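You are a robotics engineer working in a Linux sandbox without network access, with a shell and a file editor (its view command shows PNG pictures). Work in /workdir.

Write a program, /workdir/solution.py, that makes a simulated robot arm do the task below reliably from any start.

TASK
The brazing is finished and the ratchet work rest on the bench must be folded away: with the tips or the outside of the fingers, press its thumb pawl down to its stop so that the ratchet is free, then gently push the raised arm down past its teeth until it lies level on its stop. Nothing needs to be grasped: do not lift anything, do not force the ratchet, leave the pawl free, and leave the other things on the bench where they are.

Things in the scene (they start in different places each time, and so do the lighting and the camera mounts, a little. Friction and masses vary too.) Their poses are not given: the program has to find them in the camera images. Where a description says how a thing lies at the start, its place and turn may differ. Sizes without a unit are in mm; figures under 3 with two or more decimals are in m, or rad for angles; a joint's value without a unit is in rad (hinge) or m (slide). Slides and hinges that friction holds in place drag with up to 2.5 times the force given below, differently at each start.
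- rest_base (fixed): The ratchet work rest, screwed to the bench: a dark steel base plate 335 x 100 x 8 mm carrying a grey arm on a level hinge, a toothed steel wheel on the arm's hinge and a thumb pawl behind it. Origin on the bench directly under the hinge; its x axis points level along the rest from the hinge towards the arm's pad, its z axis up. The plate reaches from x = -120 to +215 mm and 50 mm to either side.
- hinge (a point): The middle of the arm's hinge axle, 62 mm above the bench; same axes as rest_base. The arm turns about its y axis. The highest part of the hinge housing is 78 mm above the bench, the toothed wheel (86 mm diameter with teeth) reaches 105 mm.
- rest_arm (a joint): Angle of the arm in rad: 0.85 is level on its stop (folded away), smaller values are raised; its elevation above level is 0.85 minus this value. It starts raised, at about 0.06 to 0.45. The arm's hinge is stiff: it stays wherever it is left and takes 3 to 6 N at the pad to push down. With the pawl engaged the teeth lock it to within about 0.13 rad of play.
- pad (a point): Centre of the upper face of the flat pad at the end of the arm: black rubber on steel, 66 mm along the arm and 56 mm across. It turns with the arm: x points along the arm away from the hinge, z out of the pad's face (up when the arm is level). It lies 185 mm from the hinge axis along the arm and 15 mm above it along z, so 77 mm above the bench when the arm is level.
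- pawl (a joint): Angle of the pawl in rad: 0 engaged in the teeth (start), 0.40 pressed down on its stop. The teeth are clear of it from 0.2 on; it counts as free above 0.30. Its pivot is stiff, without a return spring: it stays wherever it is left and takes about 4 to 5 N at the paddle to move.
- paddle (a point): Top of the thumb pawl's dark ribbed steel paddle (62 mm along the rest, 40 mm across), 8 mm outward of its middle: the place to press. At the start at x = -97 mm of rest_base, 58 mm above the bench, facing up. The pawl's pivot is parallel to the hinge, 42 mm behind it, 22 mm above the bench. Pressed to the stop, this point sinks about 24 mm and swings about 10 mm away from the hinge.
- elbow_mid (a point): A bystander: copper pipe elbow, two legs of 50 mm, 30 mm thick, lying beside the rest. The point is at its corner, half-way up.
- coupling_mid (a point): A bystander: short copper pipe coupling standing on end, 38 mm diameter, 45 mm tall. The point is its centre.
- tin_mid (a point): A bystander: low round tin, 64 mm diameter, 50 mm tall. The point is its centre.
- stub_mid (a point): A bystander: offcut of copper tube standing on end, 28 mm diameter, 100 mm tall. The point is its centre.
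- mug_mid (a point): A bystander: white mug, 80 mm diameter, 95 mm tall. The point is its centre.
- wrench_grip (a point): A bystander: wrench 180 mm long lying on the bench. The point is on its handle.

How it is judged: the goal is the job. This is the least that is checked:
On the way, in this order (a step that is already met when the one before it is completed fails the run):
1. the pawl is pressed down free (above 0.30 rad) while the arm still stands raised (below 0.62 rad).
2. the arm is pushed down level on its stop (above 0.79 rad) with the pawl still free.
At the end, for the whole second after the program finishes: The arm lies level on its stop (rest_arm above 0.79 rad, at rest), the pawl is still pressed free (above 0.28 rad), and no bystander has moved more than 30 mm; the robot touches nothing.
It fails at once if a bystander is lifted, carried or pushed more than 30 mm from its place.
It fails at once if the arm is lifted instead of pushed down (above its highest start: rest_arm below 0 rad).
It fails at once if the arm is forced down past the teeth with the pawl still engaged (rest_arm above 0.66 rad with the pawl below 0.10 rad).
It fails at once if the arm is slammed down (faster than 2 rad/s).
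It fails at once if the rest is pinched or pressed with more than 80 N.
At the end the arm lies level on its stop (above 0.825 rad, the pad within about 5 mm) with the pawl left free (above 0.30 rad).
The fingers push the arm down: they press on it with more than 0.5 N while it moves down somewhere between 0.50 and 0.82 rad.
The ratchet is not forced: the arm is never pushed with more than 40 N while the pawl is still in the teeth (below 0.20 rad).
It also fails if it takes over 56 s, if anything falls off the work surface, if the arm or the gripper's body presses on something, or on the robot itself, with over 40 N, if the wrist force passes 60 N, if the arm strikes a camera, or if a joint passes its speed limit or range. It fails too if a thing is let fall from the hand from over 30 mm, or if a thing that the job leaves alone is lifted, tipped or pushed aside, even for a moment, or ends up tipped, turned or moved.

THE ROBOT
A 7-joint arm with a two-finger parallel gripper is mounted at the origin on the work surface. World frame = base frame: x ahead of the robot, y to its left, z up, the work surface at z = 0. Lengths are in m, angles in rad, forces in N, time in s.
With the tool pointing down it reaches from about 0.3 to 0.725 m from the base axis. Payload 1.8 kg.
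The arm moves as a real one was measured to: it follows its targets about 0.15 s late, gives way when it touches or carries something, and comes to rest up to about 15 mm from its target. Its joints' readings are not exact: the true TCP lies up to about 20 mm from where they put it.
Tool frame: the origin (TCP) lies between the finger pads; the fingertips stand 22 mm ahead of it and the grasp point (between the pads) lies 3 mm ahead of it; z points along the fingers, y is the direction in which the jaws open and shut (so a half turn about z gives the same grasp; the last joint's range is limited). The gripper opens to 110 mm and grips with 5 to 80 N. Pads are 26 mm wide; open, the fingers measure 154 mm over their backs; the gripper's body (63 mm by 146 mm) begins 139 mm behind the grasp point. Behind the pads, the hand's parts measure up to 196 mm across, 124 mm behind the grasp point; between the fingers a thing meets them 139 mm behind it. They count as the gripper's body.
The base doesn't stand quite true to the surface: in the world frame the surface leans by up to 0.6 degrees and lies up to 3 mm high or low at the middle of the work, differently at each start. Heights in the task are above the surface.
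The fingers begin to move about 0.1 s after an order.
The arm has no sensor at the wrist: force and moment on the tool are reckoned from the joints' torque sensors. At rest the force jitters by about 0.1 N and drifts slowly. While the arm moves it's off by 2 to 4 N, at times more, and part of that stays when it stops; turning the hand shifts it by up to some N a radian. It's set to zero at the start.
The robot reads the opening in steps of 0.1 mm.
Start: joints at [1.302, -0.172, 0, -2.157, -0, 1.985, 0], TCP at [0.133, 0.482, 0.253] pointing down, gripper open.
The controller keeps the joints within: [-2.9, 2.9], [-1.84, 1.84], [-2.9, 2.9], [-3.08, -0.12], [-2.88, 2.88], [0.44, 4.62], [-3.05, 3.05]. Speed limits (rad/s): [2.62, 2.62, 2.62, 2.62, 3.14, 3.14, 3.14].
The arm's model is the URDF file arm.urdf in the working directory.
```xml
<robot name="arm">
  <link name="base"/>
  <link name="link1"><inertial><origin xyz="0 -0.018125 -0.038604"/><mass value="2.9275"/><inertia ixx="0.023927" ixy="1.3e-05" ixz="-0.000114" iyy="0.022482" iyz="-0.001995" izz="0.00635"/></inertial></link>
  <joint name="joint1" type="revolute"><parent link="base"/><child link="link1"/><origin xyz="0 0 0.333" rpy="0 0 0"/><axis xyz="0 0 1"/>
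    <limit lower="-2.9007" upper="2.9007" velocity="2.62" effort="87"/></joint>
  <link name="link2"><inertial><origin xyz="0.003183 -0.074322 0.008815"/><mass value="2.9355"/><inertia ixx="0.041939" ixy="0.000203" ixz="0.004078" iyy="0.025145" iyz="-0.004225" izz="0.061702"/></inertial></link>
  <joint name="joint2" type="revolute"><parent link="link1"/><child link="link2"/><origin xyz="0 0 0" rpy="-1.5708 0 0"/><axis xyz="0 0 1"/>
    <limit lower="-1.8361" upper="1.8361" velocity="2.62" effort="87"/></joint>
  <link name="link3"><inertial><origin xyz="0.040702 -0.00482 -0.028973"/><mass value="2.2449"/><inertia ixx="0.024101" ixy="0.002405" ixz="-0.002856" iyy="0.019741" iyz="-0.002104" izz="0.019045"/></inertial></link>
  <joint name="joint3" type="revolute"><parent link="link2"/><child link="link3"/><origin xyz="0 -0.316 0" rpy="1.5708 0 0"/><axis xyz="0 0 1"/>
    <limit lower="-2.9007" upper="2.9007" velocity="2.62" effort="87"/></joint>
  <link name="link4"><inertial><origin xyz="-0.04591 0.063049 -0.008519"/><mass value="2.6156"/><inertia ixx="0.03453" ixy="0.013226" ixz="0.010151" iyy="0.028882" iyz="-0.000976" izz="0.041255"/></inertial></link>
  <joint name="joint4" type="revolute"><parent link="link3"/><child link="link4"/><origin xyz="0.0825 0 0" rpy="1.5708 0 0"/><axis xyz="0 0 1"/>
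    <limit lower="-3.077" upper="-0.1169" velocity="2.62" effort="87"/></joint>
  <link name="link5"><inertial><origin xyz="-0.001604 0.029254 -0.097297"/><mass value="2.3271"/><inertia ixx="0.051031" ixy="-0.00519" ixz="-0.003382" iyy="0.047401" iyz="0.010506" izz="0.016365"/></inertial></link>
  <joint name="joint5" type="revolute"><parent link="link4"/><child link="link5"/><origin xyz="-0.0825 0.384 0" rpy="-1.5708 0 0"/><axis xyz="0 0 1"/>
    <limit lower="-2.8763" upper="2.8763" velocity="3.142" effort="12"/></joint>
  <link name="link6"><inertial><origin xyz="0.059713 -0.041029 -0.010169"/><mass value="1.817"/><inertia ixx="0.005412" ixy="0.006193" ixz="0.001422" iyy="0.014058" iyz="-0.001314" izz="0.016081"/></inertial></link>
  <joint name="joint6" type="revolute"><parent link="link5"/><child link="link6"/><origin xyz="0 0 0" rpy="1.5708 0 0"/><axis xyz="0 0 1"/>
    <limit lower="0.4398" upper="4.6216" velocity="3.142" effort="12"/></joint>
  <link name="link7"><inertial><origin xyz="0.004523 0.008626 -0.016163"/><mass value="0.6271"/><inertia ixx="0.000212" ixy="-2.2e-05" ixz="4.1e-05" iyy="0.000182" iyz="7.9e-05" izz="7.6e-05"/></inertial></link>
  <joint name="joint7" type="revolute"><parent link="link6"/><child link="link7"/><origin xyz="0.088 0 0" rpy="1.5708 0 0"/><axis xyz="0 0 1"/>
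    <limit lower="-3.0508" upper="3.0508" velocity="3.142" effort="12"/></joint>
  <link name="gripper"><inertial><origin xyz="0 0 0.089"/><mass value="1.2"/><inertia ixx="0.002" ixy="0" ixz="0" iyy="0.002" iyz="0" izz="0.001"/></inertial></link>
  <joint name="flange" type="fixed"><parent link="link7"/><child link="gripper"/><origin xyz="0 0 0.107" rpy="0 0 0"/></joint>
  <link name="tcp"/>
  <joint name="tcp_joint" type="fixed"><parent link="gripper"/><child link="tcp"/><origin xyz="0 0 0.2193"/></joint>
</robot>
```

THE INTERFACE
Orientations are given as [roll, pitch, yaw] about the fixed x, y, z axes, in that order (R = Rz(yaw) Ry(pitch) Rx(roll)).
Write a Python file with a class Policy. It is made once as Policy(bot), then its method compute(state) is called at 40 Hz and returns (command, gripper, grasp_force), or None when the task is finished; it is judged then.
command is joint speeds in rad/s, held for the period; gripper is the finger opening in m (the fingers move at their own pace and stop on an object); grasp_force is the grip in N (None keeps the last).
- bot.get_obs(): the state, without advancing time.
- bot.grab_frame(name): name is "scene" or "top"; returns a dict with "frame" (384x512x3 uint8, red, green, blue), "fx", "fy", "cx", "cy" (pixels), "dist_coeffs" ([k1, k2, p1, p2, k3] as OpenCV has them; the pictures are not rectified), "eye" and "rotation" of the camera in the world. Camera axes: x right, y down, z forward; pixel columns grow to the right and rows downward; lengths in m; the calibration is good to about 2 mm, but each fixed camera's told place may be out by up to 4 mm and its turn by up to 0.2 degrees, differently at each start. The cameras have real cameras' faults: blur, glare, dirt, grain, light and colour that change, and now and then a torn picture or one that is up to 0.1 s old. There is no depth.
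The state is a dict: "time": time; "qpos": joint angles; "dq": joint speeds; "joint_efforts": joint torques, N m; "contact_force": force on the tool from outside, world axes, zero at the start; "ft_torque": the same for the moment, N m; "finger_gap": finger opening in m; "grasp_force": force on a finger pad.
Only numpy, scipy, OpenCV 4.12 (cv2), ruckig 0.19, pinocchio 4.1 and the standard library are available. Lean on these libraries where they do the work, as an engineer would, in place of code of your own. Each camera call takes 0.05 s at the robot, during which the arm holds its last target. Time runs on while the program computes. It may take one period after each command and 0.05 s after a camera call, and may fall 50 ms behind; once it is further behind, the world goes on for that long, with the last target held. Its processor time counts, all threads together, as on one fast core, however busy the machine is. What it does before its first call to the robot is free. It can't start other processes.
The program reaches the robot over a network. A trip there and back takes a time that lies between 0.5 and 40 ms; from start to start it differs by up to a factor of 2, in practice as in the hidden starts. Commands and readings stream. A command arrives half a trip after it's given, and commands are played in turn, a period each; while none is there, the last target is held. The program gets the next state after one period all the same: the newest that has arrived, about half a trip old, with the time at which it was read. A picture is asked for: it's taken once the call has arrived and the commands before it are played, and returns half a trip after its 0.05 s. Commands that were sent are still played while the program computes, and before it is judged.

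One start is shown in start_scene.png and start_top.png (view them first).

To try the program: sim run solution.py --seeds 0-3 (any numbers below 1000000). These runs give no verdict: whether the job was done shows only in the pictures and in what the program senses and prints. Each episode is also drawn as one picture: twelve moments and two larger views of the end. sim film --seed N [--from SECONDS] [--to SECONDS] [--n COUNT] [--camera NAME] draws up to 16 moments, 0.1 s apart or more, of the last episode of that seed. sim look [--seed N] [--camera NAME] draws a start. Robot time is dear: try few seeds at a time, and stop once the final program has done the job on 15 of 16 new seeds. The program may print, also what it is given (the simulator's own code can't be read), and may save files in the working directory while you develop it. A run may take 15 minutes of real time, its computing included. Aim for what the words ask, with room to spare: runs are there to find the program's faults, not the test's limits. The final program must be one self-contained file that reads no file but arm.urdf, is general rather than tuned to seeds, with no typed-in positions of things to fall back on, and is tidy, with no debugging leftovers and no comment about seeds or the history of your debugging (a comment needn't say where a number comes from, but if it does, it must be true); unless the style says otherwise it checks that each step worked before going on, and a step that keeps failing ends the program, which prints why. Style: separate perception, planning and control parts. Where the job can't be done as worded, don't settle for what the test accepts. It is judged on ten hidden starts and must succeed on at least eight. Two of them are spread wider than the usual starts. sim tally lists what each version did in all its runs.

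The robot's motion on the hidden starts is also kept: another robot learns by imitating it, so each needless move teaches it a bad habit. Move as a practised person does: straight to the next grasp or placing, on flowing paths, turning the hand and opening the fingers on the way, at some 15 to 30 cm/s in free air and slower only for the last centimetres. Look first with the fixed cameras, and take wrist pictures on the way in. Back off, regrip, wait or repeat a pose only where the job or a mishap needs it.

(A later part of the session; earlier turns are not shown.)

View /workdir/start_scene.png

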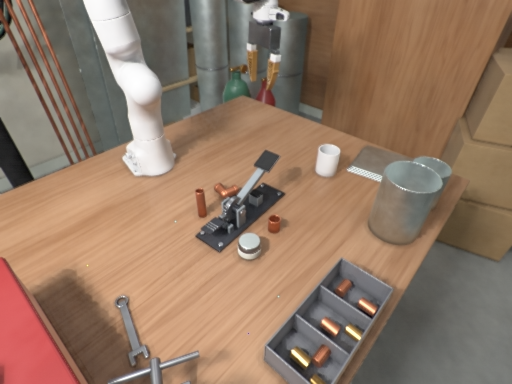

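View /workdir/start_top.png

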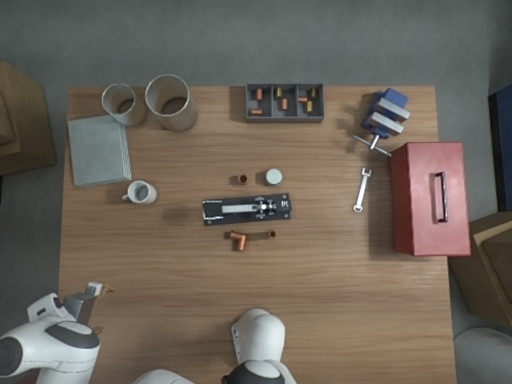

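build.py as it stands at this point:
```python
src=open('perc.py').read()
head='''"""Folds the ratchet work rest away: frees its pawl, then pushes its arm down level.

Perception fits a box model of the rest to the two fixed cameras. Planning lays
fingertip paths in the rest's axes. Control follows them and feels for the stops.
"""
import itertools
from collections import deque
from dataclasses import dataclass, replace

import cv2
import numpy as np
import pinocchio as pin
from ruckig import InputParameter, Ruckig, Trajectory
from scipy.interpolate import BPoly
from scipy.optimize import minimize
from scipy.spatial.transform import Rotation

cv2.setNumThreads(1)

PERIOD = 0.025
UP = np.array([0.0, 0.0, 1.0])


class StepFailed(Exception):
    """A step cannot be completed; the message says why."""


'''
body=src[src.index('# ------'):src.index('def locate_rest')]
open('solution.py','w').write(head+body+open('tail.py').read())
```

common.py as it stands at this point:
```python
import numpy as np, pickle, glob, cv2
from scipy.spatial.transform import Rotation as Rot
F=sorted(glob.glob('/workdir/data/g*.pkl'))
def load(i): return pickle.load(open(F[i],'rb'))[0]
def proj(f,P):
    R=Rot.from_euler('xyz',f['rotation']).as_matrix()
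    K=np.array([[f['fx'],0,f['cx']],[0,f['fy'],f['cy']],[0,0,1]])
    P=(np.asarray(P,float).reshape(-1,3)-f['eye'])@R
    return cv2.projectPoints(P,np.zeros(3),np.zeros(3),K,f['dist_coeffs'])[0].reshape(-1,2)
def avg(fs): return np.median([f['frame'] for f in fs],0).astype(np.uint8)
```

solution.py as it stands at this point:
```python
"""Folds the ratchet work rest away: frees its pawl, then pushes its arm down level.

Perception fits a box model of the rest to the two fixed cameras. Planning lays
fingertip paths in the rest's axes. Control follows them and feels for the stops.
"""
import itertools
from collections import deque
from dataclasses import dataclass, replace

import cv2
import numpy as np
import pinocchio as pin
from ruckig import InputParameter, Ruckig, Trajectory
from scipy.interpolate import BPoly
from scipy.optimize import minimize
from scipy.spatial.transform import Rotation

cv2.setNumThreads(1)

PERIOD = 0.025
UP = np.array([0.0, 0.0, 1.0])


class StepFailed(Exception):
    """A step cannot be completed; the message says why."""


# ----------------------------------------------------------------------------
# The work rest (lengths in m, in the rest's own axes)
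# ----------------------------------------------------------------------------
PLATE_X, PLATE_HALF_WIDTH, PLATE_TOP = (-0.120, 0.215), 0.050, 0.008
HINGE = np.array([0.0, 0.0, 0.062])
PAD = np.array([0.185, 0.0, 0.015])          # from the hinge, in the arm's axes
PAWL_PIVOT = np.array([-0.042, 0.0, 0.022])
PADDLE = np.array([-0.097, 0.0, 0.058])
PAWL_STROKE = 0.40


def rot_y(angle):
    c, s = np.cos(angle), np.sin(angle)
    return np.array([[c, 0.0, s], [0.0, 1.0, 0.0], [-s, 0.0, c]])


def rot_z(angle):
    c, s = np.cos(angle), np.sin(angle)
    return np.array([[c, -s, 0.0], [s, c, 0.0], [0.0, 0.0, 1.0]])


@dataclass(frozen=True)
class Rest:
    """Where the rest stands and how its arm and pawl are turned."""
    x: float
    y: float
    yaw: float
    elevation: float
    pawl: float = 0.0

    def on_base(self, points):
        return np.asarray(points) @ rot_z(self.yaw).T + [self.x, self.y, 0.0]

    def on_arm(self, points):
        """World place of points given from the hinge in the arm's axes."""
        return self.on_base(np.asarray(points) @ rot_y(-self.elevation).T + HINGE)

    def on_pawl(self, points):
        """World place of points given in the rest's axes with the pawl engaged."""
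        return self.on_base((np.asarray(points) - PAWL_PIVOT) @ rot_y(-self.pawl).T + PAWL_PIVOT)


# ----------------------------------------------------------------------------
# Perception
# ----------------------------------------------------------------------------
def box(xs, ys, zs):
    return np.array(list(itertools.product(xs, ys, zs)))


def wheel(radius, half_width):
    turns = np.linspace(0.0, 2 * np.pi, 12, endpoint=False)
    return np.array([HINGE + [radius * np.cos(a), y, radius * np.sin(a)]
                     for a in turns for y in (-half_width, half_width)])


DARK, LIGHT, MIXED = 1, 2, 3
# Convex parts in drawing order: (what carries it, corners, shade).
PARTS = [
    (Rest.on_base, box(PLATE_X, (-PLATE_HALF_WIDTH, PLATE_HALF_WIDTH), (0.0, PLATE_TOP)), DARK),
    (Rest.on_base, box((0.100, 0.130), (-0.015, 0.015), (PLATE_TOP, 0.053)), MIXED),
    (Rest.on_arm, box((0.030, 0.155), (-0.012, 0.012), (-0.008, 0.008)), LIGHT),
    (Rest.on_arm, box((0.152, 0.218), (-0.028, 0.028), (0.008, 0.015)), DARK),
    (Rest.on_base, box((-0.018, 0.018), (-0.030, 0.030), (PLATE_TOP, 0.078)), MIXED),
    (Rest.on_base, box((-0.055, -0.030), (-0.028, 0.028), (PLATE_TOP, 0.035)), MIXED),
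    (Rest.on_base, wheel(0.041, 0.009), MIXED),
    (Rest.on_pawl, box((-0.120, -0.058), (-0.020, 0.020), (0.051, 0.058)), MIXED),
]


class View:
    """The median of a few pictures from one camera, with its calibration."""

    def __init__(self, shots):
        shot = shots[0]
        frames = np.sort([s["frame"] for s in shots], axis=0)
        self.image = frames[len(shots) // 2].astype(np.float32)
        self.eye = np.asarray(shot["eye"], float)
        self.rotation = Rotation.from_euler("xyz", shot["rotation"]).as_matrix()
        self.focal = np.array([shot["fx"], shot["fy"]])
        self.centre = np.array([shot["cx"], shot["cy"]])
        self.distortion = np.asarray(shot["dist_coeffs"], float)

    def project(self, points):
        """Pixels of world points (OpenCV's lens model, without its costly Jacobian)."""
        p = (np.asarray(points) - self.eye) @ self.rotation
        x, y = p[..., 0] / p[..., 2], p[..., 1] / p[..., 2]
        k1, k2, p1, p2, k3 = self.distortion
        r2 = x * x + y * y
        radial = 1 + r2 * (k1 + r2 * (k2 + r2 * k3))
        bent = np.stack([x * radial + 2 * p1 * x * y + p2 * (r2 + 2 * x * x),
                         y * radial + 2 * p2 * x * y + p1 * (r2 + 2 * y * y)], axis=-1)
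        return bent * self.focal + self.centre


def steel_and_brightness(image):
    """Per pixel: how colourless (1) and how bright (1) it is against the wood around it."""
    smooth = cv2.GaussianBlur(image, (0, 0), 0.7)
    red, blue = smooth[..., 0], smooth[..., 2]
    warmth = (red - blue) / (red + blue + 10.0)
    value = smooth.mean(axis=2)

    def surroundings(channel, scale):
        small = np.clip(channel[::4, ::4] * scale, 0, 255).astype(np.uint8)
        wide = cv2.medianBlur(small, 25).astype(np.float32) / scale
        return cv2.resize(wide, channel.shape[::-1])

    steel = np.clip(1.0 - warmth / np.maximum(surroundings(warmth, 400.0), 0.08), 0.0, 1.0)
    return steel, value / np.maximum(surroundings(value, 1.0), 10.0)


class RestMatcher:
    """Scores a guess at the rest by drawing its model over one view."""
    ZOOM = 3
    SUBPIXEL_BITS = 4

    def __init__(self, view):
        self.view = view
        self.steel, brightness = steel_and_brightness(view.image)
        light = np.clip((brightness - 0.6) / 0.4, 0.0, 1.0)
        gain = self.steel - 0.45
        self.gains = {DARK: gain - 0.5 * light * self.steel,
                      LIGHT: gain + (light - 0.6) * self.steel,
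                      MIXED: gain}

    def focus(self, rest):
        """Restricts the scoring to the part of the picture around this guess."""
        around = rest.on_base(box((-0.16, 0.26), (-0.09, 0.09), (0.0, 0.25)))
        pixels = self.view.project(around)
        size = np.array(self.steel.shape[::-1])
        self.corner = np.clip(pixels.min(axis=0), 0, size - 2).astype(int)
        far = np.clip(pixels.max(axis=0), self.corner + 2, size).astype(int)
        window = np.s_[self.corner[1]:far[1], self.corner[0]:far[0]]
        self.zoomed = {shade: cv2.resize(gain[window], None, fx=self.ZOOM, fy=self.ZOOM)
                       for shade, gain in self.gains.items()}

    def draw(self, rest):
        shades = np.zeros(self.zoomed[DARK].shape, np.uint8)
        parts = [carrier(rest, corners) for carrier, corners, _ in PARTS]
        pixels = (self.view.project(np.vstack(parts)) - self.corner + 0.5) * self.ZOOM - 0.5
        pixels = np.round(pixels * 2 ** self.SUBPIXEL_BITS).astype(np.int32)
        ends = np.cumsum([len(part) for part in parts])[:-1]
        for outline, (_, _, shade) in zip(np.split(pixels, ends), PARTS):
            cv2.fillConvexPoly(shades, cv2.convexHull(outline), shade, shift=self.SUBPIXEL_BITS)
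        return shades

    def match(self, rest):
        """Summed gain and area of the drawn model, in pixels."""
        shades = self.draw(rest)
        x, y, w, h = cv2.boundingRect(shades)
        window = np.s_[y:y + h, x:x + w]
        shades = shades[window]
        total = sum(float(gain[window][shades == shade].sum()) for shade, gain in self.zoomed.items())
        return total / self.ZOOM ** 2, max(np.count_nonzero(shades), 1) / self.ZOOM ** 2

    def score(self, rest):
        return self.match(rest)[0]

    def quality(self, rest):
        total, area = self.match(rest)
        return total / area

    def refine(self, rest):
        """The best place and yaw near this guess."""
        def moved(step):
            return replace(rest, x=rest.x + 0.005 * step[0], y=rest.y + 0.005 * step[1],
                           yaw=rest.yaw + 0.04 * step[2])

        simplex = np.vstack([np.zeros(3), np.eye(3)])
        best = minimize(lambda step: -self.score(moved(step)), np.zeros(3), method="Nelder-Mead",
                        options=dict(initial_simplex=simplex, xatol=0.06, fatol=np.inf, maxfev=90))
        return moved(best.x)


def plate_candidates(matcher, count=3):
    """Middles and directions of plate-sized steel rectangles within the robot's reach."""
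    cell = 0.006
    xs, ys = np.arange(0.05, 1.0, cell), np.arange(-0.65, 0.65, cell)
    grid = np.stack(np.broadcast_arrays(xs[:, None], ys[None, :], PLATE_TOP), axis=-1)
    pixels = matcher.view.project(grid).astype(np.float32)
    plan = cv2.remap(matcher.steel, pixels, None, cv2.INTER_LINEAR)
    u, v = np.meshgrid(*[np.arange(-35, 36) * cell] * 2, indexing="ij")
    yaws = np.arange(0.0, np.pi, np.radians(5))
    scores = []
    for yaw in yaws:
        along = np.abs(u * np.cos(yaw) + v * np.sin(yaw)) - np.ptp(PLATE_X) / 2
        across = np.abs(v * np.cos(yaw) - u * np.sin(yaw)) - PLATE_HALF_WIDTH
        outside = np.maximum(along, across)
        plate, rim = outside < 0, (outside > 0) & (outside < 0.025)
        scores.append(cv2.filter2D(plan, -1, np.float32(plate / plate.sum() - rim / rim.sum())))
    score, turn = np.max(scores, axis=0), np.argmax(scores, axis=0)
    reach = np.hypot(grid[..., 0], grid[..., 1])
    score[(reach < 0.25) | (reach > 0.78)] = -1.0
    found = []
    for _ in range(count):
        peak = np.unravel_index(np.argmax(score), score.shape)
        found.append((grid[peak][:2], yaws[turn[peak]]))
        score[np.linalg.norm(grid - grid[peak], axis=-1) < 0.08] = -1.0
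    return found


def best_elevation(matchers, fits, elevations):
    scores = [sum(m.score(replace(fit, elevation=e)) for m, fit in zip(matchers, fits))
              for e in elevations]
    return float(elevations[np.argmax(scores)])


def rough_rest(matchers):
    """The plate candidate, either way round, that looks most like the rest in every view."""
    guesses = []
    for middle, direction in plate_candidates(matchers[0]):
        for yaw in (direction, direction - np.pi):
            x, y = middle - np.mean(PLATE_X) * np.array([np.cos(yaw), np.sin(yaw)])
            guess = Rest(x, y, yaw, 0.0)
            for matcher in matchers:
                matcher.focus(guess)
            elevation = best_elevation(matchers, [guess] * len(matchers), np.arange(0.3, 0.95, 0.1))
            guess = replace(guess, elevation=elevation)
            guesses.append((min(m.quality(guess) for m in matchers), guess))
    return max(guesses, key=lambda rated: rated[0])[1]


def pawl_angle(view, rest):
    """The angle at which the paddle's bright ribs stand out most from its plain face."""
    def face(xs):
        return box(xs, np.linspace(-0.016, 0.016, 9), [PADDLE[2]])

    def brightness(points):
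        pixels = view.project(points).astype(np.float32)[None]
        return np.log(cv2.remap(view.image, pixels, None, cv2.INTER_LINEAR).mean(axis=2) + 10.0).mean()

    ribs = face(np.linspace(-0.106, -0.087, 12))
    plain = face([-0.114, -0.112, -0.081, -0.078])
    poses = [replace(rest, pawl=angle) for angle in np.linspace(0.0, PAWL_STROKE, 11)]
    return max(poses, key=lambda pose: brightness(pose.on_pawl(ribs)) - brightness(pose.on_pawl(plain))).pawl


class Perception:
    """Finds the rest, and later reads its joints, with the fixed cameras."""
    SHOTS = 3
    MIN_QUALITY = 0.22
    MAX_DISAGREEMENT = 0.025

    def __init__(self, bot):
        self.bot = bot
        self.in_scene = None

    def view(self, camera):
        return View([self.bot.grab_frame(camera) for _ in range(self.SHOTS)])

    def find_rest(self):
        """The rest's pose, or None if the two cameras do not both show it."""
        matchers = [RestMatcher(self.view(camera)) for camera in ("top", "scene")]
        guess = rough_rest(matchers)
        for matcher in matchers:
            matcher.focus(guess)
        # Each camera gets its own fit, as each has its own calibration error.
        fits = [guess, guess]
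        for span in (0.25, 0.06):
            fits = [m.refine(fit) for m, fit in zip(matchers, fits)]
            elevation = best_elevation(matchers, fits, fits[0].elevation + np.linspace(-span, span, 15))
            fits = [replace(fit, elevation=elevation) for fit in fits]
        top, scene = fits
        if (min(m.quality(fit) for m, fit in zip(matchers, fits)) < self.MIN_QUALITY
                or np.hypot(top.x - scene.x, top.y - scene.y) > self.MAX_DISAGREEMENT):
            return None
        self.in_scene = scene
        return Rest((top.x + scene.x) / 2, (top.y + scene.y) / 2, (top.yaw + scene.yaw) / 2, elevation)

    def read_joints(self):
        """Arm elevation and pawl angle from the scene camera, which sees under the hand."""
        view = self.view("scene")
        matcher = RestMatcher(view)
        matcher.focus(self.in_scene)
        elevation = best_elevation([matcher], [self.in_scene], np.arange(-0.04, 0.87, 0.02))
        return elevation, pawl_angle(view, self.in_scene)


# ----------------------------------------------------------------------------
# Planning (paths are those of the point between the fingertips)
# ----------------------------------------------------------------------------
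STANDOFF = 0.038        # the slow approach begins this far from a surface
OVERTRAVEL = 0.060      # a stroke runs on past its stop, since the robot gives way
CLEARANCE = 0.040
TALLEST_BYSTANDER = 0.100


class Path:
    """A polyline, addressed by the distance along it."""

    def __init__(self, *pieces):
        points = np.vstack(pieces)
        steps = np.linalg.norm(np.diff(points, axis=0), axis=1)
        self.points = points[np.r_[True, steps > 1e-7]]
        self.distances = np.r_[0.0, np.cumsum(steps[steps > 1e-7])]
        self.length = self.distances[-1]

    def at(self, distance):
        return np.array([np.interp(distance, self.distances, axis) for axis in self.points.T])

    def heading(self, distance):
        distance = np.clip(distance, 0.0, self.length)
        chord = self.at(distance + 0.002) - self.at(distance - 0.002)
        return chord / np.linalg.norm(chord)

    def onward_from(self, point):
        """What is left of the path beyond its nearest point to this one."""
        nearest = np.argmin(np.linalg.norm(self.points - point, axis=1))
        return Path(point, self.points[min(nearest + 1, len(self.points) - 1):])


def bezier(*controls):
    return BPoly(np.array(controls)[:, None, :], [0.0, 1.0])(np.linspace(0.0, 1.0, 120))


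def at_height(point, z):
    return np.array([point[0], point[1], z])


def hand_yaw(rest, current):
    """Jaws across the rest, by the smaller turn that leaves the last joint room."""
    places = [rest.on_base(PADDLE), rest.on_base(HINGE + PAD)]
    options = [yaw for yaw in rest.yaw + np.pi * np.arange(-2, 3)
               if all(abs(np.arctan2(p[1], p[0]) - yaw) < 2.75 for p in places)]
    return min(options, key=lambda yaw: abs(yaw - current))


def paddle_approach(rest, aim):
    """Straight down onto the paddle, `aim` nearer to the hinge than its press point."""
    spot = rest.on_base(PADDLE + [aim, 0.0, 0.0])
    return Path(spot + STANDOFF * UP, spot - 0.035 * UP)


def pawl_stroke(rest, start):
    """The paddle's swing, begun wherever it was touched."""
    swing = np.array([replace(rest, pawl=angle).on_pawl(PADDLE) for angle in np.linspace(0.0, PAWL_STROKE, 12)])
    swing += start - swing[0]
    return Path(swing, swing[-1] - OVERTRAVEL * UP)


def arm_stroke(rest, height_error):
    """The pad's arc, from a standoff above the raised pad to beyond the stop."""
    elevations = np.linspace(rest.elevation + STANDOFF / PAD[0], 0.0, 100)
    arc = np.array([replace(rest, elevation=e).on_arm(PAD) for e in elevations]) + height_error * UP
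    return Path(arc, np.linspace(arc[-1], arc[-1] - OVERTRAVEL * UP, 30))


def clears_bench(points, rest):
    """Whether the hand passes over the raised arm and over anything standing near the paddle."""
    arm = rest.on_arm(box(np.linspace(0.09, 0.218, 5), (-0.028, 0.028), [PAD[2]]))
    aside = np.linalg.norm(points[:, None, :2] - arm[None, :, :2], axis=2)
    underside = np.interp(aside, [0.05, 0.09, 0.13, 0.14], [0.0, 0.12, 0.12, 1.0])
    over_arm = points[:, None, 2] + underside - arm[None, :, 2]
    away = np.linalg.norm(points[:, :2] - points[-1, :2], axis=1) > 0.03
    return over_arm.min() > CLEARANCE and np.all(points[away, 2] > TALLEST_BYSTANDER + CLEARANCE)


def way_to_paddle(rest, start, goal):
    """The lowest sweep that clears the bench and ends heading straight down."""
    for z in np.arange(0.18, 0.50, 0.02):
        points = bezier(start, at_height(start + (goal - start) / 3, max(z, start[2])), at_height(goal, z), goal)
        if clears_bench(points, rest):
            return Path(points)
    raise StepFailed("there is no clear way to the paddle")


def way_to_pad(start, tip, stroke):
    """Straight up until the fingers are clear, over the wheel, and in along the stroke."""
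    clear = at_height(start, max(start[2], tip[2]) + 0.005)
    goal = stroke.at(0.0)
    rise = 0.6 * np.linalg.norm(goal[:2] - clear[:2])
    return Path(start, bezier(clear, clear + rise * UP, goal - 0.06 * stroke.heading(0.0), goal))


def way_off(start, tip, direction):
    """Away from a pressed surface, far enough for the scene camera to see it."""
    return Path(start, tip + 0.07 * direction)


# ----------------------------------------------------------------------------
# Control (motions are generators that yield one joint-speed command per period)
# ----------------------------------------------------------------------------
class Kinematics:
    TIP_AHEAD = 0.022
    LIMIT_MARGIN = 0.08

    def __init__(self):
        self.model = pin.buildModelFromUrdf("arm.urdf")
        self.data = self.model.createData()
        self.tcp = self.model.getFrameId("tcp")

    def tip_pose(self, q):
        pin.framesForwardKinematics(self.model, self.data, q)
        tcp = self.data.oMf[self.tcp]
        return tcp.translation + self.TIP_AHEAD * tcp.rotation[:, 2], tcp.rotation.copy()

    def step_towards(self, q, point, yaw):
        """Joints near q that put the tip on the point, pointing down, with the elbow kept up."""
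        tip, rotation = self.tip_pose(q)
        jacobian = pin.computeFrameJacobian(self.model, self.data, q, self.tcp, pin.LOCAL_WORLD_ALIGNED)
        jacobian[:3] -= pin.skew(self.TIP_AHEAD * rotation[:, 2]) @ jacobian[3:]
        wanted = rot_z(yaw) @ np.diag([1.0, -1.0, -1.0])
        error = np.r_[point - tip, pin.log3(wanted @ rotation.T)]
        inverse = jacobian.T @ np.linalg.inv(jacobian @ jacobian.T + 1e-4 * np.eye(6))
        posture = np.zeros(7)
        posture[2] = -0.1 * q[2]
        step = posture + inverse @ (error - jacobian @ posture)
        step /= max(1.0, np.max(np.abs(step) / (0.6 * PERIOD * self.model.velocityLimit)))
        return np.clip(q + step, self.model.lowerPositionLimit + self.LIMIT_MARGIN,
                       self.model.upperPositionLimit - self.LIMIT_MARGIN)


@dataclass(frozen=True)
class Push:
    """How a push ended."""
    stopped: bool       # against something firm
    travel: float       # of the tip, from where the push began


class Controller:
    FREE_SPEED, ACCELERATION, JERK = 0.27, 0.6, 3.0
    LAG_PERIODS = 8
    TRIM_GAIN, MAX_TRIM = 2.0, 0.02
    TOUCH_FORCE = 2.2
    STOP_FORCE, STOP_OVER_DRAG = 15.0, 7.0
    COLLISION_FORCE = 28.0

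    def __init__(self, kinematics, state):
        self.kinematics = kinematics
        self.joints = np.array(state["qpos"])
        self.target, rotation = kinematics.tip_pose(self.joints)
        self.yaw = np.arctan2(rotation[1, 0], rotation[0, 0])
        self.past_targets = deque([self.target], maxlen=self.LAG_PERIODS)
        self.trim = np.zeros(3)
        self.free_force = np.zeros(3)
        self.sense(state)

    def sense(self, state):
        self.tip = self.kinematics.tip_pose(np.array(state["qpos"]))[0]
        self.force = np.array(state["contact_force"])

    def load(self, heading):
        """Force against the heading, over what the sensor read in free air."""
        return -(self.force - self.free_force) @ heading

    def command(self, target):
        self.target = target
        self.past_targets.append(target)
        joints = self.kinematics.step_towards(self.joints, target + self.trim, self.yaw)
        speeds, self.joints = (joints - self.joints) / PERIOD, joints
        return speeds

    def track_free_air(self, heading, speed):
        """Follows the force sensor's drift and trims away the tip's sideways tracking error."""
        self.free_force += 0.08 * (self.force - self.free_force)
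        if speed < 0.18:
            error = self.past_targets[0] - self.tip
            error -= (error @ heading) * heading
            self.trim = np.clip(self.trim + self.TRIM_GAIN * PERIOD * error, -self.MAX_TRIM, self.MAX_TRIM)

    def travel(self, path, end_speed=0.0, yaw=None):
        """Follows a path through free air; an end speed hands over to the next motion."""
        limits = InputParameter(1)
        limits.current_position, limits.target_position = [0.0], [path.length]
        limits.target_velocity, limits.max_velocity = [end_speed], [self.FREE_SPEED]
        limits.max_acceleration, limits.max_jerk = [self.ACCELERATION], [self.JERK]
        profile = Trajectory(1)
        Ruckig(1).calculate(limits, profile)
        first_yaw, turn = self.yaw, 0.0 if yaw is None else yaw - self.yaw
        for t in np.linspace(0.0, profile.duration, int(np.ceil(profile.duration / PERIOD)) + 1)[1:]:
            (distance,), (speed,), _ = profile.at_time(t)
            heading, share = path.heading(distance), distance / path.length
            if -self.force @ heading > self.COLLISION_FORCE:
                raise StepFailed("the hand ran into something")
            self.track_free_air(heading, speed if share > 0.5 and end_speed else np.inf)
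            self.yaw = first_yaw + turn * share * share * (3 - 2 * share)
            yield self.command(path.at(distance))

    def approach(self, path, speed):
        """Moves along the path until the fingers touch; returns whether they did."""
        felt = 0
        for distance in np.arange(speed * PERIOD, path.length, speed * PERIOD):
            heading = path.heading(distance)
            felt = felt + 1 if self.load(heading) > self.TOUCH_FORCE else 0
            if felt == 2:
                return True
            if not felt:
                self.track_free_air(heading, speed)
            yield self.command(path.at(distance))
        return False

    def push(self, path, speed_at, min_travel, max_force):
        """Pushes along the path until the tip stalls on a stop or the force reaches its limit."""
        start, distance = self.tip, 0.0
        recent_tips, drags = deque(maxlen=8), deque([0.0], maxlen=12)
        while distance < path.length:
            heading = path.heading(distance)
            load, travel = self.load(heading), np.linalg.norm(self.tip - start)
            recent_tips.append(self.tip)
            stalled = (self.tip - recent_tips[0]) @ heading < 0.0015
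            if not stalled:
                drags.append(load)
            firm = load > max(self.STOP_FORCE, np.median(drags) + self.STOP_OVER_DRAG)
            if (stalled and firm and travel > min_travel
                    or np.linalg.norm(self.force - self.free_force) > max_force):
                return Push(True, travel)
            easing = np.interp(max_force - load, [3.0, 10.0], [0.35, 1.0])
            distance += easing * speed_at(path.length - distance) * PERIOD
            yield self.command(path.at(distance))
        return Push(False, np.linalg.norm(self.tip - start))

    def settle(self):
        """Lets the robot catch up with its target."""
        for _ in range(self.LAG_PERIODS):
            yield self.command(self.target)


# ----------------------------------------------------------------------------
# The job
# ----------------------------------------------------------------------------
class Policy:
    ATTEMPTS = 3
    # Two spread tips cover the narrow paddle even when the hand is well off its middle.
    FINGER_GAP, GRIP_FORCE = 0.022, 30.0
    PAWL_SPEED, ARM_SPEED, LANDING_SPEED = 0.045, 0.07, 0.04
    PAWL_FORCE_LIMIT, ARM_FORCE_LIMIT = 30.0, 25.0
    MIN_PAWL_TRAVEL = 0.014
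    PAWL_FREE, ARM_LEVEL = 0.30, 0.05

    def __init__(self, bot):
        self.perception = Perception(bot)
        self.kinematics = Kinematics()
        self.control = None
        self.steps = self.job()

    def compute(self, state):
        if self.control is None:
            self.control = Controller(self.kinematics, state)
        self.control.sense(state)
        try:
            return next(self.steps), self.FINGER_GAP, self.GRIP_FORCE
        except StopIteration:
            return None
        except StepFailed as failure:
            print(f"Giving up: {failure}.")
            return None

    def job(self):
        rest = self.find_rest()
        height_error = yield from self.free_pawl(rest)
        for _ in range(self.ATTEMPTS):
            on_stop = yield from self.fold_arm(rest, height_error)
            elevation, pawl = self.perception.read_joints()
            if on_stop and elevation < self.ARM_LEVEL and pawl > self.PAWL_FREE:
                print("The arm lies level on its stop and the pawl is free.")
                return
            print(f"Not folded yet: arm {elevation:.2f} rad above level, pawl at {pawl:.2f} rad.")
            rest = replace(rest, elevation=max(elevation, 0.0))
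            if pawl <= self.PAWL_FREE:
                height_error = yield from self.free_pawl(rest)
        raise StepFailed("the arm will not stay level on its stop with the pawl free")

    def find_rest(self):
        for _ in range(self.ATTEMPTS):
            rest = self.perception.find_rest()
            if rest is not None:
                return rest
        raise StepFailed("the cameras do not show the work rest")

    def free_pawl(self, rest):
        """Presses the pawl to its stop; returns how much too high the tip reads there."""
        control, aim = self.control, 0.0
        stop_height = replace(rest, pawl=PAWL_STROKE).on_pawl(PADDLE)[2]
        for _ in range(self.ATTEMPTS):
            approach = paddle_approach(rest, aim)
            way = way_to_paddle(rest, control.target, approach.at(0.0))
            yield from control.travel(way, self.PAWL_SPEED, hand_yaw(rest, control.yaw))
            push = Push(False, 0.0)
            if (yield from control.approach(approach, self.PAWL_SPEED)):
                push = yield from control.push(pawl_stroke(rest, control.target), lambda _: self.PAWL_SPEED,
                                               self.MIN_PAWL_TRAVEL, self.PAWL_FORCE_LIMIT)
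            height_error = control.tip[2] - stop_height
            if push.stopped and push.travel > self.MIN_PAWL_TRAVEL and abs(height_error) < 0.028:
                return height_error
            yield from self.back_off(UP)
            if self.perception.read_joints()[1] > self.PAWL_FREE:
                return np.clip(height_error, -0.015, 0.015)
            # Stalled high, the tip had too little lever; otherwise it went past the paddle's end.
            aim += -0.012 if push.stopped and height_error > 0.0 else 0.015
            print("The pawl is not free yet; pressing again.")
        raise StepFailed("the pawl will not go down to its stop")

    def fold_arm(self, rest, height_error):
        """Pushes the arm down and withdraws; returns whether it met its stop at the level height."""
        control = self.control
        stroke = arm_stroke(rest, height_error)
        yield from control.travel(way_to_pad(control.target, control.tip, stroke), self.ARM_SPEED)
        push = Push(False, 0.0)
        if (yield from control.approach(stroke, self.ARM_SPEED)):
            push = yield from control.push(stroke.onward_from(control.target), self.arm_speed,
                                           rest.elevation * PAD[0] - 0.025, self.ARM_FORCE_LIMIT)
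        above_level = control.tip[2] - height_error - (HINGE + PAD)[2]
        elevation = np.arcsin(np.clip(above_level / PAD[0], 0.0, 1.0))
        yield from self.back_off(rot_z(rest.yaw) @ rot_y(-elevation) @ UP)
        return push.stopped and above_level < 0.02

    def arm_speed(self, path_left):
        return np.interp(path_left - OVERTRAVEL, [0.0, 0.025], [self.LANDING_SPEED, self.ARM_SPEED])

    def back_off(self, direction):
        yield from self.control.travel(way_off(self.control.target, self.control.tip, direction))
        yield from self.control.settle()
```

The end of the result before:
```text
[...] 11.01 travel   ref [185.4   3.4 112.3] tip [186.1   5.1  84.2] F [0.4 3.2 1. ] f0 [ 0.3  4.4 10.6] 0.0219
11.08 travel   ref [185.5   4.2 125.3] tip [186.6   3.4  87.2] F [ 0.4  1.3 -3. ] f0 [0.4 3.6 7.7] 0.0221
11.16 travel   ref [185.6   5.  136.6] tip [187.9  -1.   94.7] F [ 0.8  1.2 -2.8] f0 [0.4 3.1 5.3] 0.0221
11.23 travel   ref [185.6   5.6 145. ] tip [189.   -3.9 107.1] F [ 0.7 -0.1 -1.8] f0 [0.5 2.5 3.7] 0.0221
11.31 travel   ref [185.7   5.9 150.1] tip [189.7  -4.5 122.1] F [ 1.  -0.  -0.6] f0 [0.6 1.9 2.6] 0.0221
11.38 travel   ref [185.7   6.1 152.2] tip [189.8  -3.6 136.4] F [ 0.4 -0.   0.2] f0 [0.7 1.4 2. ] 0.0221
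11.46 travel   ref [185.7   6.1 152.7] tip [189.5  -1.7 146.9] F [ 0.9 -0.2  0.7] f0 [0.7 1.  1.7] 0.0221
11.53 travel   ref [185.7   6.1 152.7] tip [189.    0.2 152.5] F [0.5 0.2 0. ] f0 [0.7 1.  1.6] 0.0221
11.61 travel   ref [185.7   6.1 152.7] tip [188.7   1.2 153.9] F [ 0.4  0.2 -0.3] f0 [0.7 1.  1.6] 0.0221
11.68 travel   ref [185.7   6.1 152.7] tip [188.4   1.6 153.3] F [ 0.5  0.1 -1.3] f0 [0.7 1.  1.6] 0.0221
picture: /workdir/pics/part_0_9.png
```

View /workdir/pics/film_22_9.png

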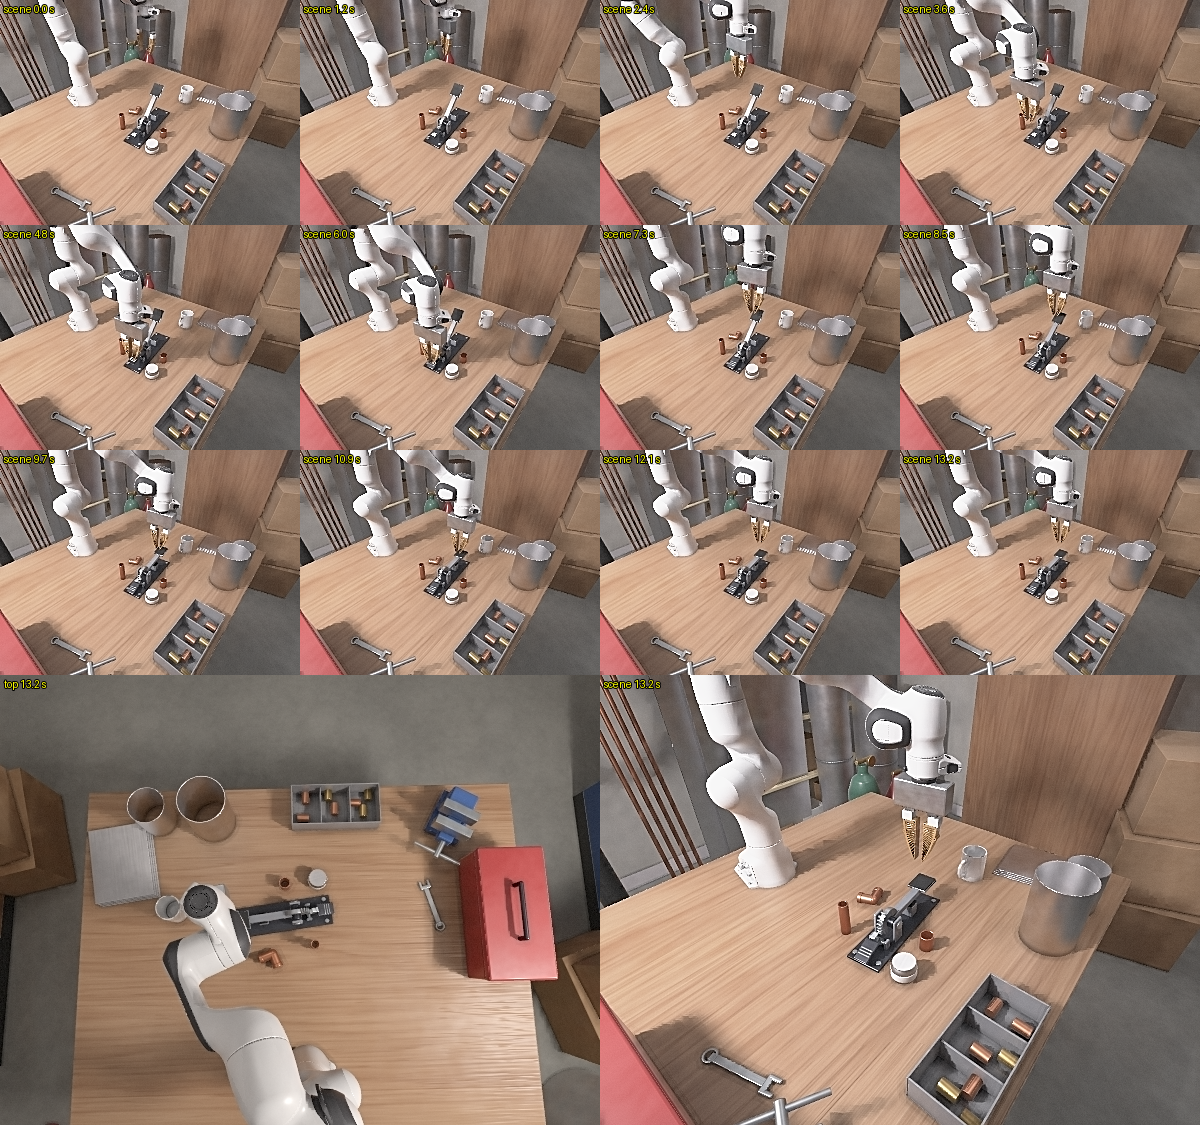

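```bash
cd /workdir; sim film --seed 9 --from 4.7 --to 5.5 --n 2; sim film --seed 2 --from 5.2 --to 6.0 --n 2; sim film --seed 1 --from 4.6 --to 5.4 --n 2; python3 -c "
import cv2,glob
for f in sorted(glob.glob('pics/part*')): print(f,cv2.imread(f).shape)"
```

```text
picture: /workdir/pics/part_1_9.png
picture: /workdir/pics/part_2_2.png
picture: /workdir/pics/part_3_1.png
pics/part_0_9.png (675, 1200, 3)
pics/part_1_9.png (450, 1200, 3)
pics/part_2_2.png (450, 1200, 3)
pics/part_3_1.png (450, 1200, 3)
```

```bash
cd /workdir; python3 -c "
import cv2,numpy as np
R=[]
for f,(u,v) in(('1_9',(270,255)),('2_2',(295,290)),('3_1',(255,235))):
    im=cv2.imread('pics/part_%s.png'%f); R.append(np.vstack([cv2.resize(im[v-70:v+50,u-60+o:u+60+o],None,fx=4,fy=4,interpolation=cv2.INTER_CUBIC) for o in(0,600)]))
cv2.imwrite('pics/z.png',np.hstack(R))"
```

View /workdir/pics/z.png

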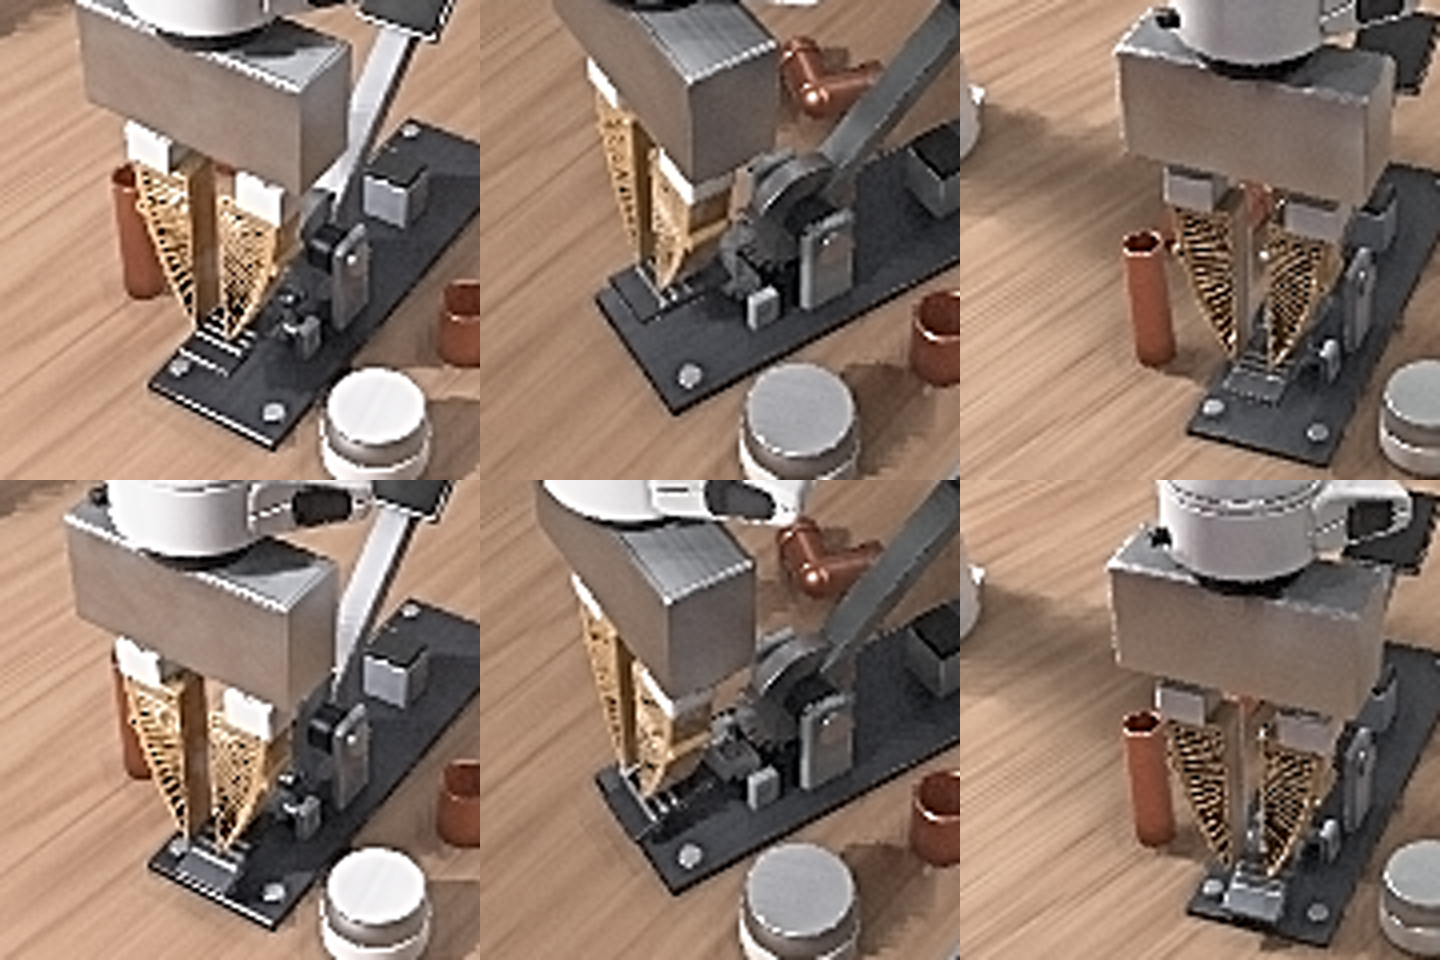

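```bash
cd /workdir; python3 - <<'E'
s=open('tail.py').read()
def rep(a,b):
    global s
    assert s.count(a)==1,a
    s=s.replace(a,b)
rep('''        """Follows the force sensor's drift and trims away the tip's sideways tracking error."""''',
'''        """Follows the force reading's drift and trims away the tip's sideways tracking error.

        That error depends on the direction of motion, so it is learnt on slow descents only.
        """''')
rep("if speed < 0.18:","if speed < 0.18 and heading @ UP < -0.9:")
rep("speed if share > 0.5 and end_speed else np.inf","speed")
rep('''        recent_tips, drags = deque(maxlen=8), deque([0.0], maxlen=12)''','''        recent, drags = deque(maxlen=7), deque([0.0], maxlen=12)''')
rep('''            recent_tips.append(self.tip)
            stalled = (self.tip - recent_tips[0]) @ heading < 0.0015
            if not stalled:
                drags.append(load)
''','''            recent.append((self.tip, load))
            earlier_tip, earlier_load = recent[0]
            stalled = (self.tip - earlier_tip) @ heading < 0.0013
            if not stalled:
                drags.append(earlier_load)
''')
rep('''    away = np.linalg.norm(points[:, :2] - points[-1, :2], axis=1) > 0.03
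    return over_arm.min() > CLEARANCE and np.all(points[away, 2] > TALLEST_BYSTANDER + CLEARANCE)
''','''    from_ends = np.linalg.norm(points[:, None, :2] - points[None, [0, -1], :2], axis=2)
    underway = points[from_ends.min(axis=1) > 0.03]
    return over_arm.min() > CLEARANCE and np.all(underway[:, 2] > TALLEST_BYSTANDER + CLEARANCE)
''')
rep('''    for z in np.arange(0.18, 0.50, 0.02):
''','''    if np.linalg.norm((goal - start)[:2]) < 0.05:
        return Path(bezier(start, at_height(goal, (start[2] + goal[2]) / 2), goal))
    for z in np.arange(0.18, 0.50, 0.02):
''')
rep('''    spot = rest.on_base(PADDLE + [aim, 0.0, 0.0])''','''    spot = rest.on_base(PADDLE + [aim, 0.0, 0.0])''')
rep("control, aim = self.control, 0.0","control, aim = self.control, self.PADDLE_AIM")
rep("    MIN_PAWL_TRAVEL = 0.014\n","    # The tilting paddle bears on the tips' edge nearest the hinge, so they aim a little outward.\n    PADDLE_AIM = -0.004\n    MIN_PAWL_TRAVEL = 0.014\n")
rep("PAWL_FREE, ARM_LEVEL = 0.30, 0.05","PAWL_FREE, ARM_LEVEL = 0.30, 0.10\n    LEVEL_TOLERANCE = 0.02")
rep('''        stroke = arm_stroke(rest, height_error)
''','''        stroke = arm_stroke(rest, height_error)
        level = (HINGE + PAD)[2] + height_error
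''')
rep("rest.elevation * PAD[0] - 0.025, self.ARM_FORCE_LIMIT","control.tip[2] - level - self.LEVEL_TOLERANCE, self.ARM_FORCE_LIMIT")
rep("control.tip[2] - height_error - (HINGE + PAD)[2]","control.tip[2] - level")
rep("above_level < 0.02","above_level < self.LEVEL_TOLERANCE")
rep("MIN_QUALITY = 0.22","MIN_QUALITY = 0.20")
open('tail.py','w').write(s)
E
python3 build.py; cat solution.py devtail.py > dev.py
cat > t5.py <<'E'
from common import *
from solution import *
rng=np.random.default_rng(0)
class B:
    def __init__(s,d,bad):
        s.d=d; s.n=0; s.bad=bad; s.p={c:(rng.uniform(.85,1.15,3)*rng.uniform(.55,1.3),rng.uniform(0,110),rng.uniform([200,120],[330,260]),rng.uniform(.3,1.3)) for c in d}
    def grab_frame(s,c):
        s.n+=1; f=dict(s.d[c][s.n%3])
        if s.bad:
            g,a,ce,b=s.p[c]; v,u=np.mgrid[:384,:512]
            im=cv2.GaussianBlur(f['frame']*g,(0,0),b)+a*np.exp(-((u-ce[0])**2+(v-ce[1])**2)/2/40**2)[...,None]+rng.normal(0,6,(384,512,3))
            f['frame']=im.clip(0,255).astype(np.uint8)
        return f
E_=[];none=0
for i in range(16):
    d=load(i); r0=Perception(B(d,0)).find_rest()
    for _ in range(6):
        P=Perception(B(d,1)); r=P.find_rest()
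        if r is None: none+=1; print('none',i,P.bot.p); continue
        E_.append([1e3*np.linalg.norm(r.on_base(PADDLE)-r0.on_base(PADDLE)),1e3*np.linalg.norm(r.on_arm(PAD)-r0.on_arm(PAD)),P.read_joints()[1]])
print(none,np.percentile(E_,[50,95,100],axis=0).round(2))
# path clearances over a wide spread of poses
k=Kinematics(); q0=np.array([1.302,-.172,0,-2.157,0,1.985,0]); p0=k.tip_pose(q0)[0]; worst=[]
for _ in range(150):
    r=Rest(rng.uniform(.38,.68),rng.uniform(-.25,.15),rng.uniform(.5,2.4),rng.uniform(.3,.85))
    if np.hypot(*r.on_base(HINGE+PAD)[:2])>.74 or np.hypot(*r.on_base(HINGE+PAD)[:2])<.3: continue
    a=paddle_approach(r,0); w=way_to_paddle(r,p0,a.at(0)); y=hand_yaw(r,1.3)
    st=arm_stroke(r,.01); tip=r.on_base([-.107,0,.044]); w2=way_to_pad(tip-[0,0,.025],tip,st)
    q=q0.copy(); err=0
    for P_,yy in((w,None),(a,y),(w2,y),(st,y)):
        for s in np.arange(0,P_.length,.005):
            u=s/P_.length; q=k.step_towards(q,P_.at(s),1.302+(y-1.302)*u*u*(3-2*u) if yy is None else y)
            if s>.1: err=max(err,np.linalg.norm(k.tip_pose(q)[0]-P_.at(s)))
    obs=np.vstack([r.on_arm(box(np.linspace(0,.218,20),[0],[.015])),r.on_base(wheel(.043,0))])
    worst.append([err*1e3,w.points[:,2].max()*1e3,-1e3*np.linalg.norm(w2.points[10:,None]-obs,axis=2).min(),abs(q[6])])
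print(np.max(worst,0).round(1),len(worst))
E
python3 t5.py
python3 - <<'E'
s=open('dev.py').read()
open('mis1.py','w').write(s+'''
_Q=Policy
class Policy(_Q):
    n=0
    def free_pawl(s,rest):
        s.n+=1
        if s.n==1:
            a=paddle_approach(rest,0)
            yield from s.control.travel(way_to_paddle(rest,s.control.target,a.at(0)),0.,hand_yaw(rest,s.control.yaw))
            return .01
        return (yield from super().free_pawl(rest))
''')
open('mis2.py','w').write(s+"\nPolicy.PADDLE_AIM=-0.040\n")
E
sim run mis1.py --seeds 5; sim run mis2.py --seeds 7
```

```text
none 0 {'scene': (array([1.10186369, 0.83120938, 0.83565589]), 24.32234874581808, array([251.31381706, 255.86421328]), 0.7804794015171801), 'top': (array([1.10042307, 1.43202042, 1.45672299]), 79.9069876786867, array([260.30555874, 231.75366221]), 1.0672141950348966)}
none 1 {'scene': (array([1.39721579, 1.3781156 , 1.12366456]), 63.20565993401261, array([261.77770518, 179.5636762 ]), 1.2301620075407367), 'top': (array([0.92527657, 1.01585229, 0.84835968]), 83.93126733741431, array([325.22144594, 197.75380328]), 0.4536818882652131)}
none 1 {'scene': (array([1.37503736, 1.47817887, 1.09508049]), 74.58709457665866, array([292.51213872, 150.16230236]), 1.112147577689934), 'top': (array([1.05891431, 1.02235498, 0.99743929]), 18.148158647569602, array([204.83465638, 239.24404164]), 0.8974706250180158)}
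none 4 {'scene': (array([1.29251941, 0.98089452, 1.02673207]), 57.431074771394904, array([200.14723289, 217.9723241 ]), 0.5971728194876149), 'top': (array([0.73036852, 0.60155982, 0.70272043]), 74.85779757158018, array([227.19346038, 201.33508396]), 1.1409989648449665)}
none 5 {'scene': (array([0.97840671, 0.76228334, 0.76730479]), 90.4230693291503, array([237.58831795, 237.73505906]), 0.8116179884809134), 'top': (array([1.27562899, 0.98004753, 0.99642122]), 69.15011874699691, array([201.3911373 , 151.32136983]), 0.6718617749692297)}
none 11 {'scene': (array([0.73909787, 0.57493885, 0.58291433]), 67.1522568417314, array([231.01483496, 164.44798308]), 0.7500492988624197), 'top': (array([0.80175281, 0.99530752, 0.99397301]), 108.55442826344517, array([320.15470856, 184.95276634]), 0.6343074449496782)}
none 11 {'scene': (array([0.784616  , 0.63103552, 0.74726896]), 58.00010433455199, array([251.35148472, 151.95367217]), 1.0487568720490212), 'top': (array([0.84141836, 0.87920507, 1.00806477]), 90.0121374816948, array([319.10315904, 252.0120392 ]), 0.6177583702857181)}
none 12 {'scene': (array([0.64477273, 0.5528827 , 0.52701175]), 80.52481769065172, array([218.27766193, 251.82662873]), 0.7941385670804653), 'top': (array([0.97098098, 0.83417332, 0.8164603 ]), 33.56398658571152, array([271.79979543, 224.83506185]), 0.7532998778345315)}
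8 [[ 0.83  1.81  0.  ]
 [ 2.46  6.38  0.04]
 [12.31 21.77  0.08]]
[ 1.000e-01  3.009e+02 -4.410e+01  2.400e+00] 130
seed 5: ran (19.48 s, 0.22 s of it while the program computed)
  peaks (forces smoothed over 0.04 s; joint_speed as a share of its limit): {'wrist_N': 27.67, 'joint_speed': 0.26}
  printed:
    rest [ 0.554 -0.065  1.159  0.747  0.   ]
    6.38 approach True tip [120.  -2. 215.] F [-2.2 -1.3  2.3] trim [8. 2. 0.]
    7.12 push Push(stopped=True, travel=np.float64(0.02443498803080456)) tip [137.  -2. 198.] F [-12.    0.8  22. ] trim [8. 2. 0.]
    joints [0.64 0.  ]
    Not folded yet: arm 0.64 rad above level, pawl at 0.00 rad.
    11.17 approach True tip [-101.   -0.   63.] F [-1.5  1.   4.4] trim [7. 1. 0.]
    12.02 push Push(stopped=True, travel=np.float64(0.025445571545362772)) tip [-111.   -1.   40.] F [-1.5  4.1 16. ] trim [7. 1. 0.]
    14.37 approach True tip [131.  -1. 201.] F [-2.3 -1.5  1.4] trim [7. 1. 0.]
    16.69 push Push(stopped=True, travel=np.float64(0.12713815485166793)) tip [184.  -4.  85.] F [-2.5  1.4 15.4] trim [7. 1. 0.]
    joints [-0.02  0.36]
    The arm lies level on its stop and the pawl is free.
seed 5 drawn, picture: /workdir/pics/film_23_5.png
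1 run
seed 7: ran (19.39 s, 0.17 s of it while the program computed)
  peaks (forces smoothed over 0.04 s; joint_speed as a share of its limit): {'wrist_N': 28.04, 'joint_speed': 0.26}
  printed:
    rest [ 0.554 -0.064  1.358  0.53   0.   ]
    5.13 approach True tip [-136.   -2.   65.] F [0.  1.  5.6] trim [ 9. -1.  0.]
    6.71 push Push(stopped=True, travel=np.float64(0.0582517638899481)) tip [-147.   -3.    7.] F [ 0.2  2.8 15.1] trim [ 9. -1.  0.]
    8.86 approach True tip [130.  -4. 171.] F [-1.2  0.9  2.6] trim [ 9. -1.  0.]
    10.73 push Push(stopped=True, travel=np.float64(0.09383608870242768)) tip [171.  -3.  87.] F [-8.1  3.2 23.8] trim [ 9. -1.  0.]
    joints [0.   0.32]
    Not folded yet: arm 0.00 rad above level, pawl at 0.32 rad.
    13.23 approach True tip [175.   4.  88.] F [-3.4  2.5 13.1] trim [4. 3. 1.]
    13.66 push Push(stopped=True, travel=np.float64(0.0012886124190579398)) tip [175.   5.  87.] F [-6.9  3.8 23.8] trim [4. 3. 1.]
    joints [0.   0.32]
    Not folded yet: arm 0.00 rad above level, pawl at 0.32 rad.
    16.16 approach True tip [174.   5.  87.] F [-4.3  3.8 14.1] trim [4. 3. 1.]
    16.61 push Push(stopped=True, travel=np.float64(0.0010465422806027408)) tip [174.   5.  86.] F [-6.4  4.4 23.9] trim [4. 3. 1.]
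    joints [0.   0.32]
    Not folded yet: arm 0.00 rad above level, pawl at 0.32 rad.
    Giving up: the arm will not stay level on its stop with the pawl free.
seed 7 drawn, picture: /workdir/pics/film_24_7.png
1 run
```

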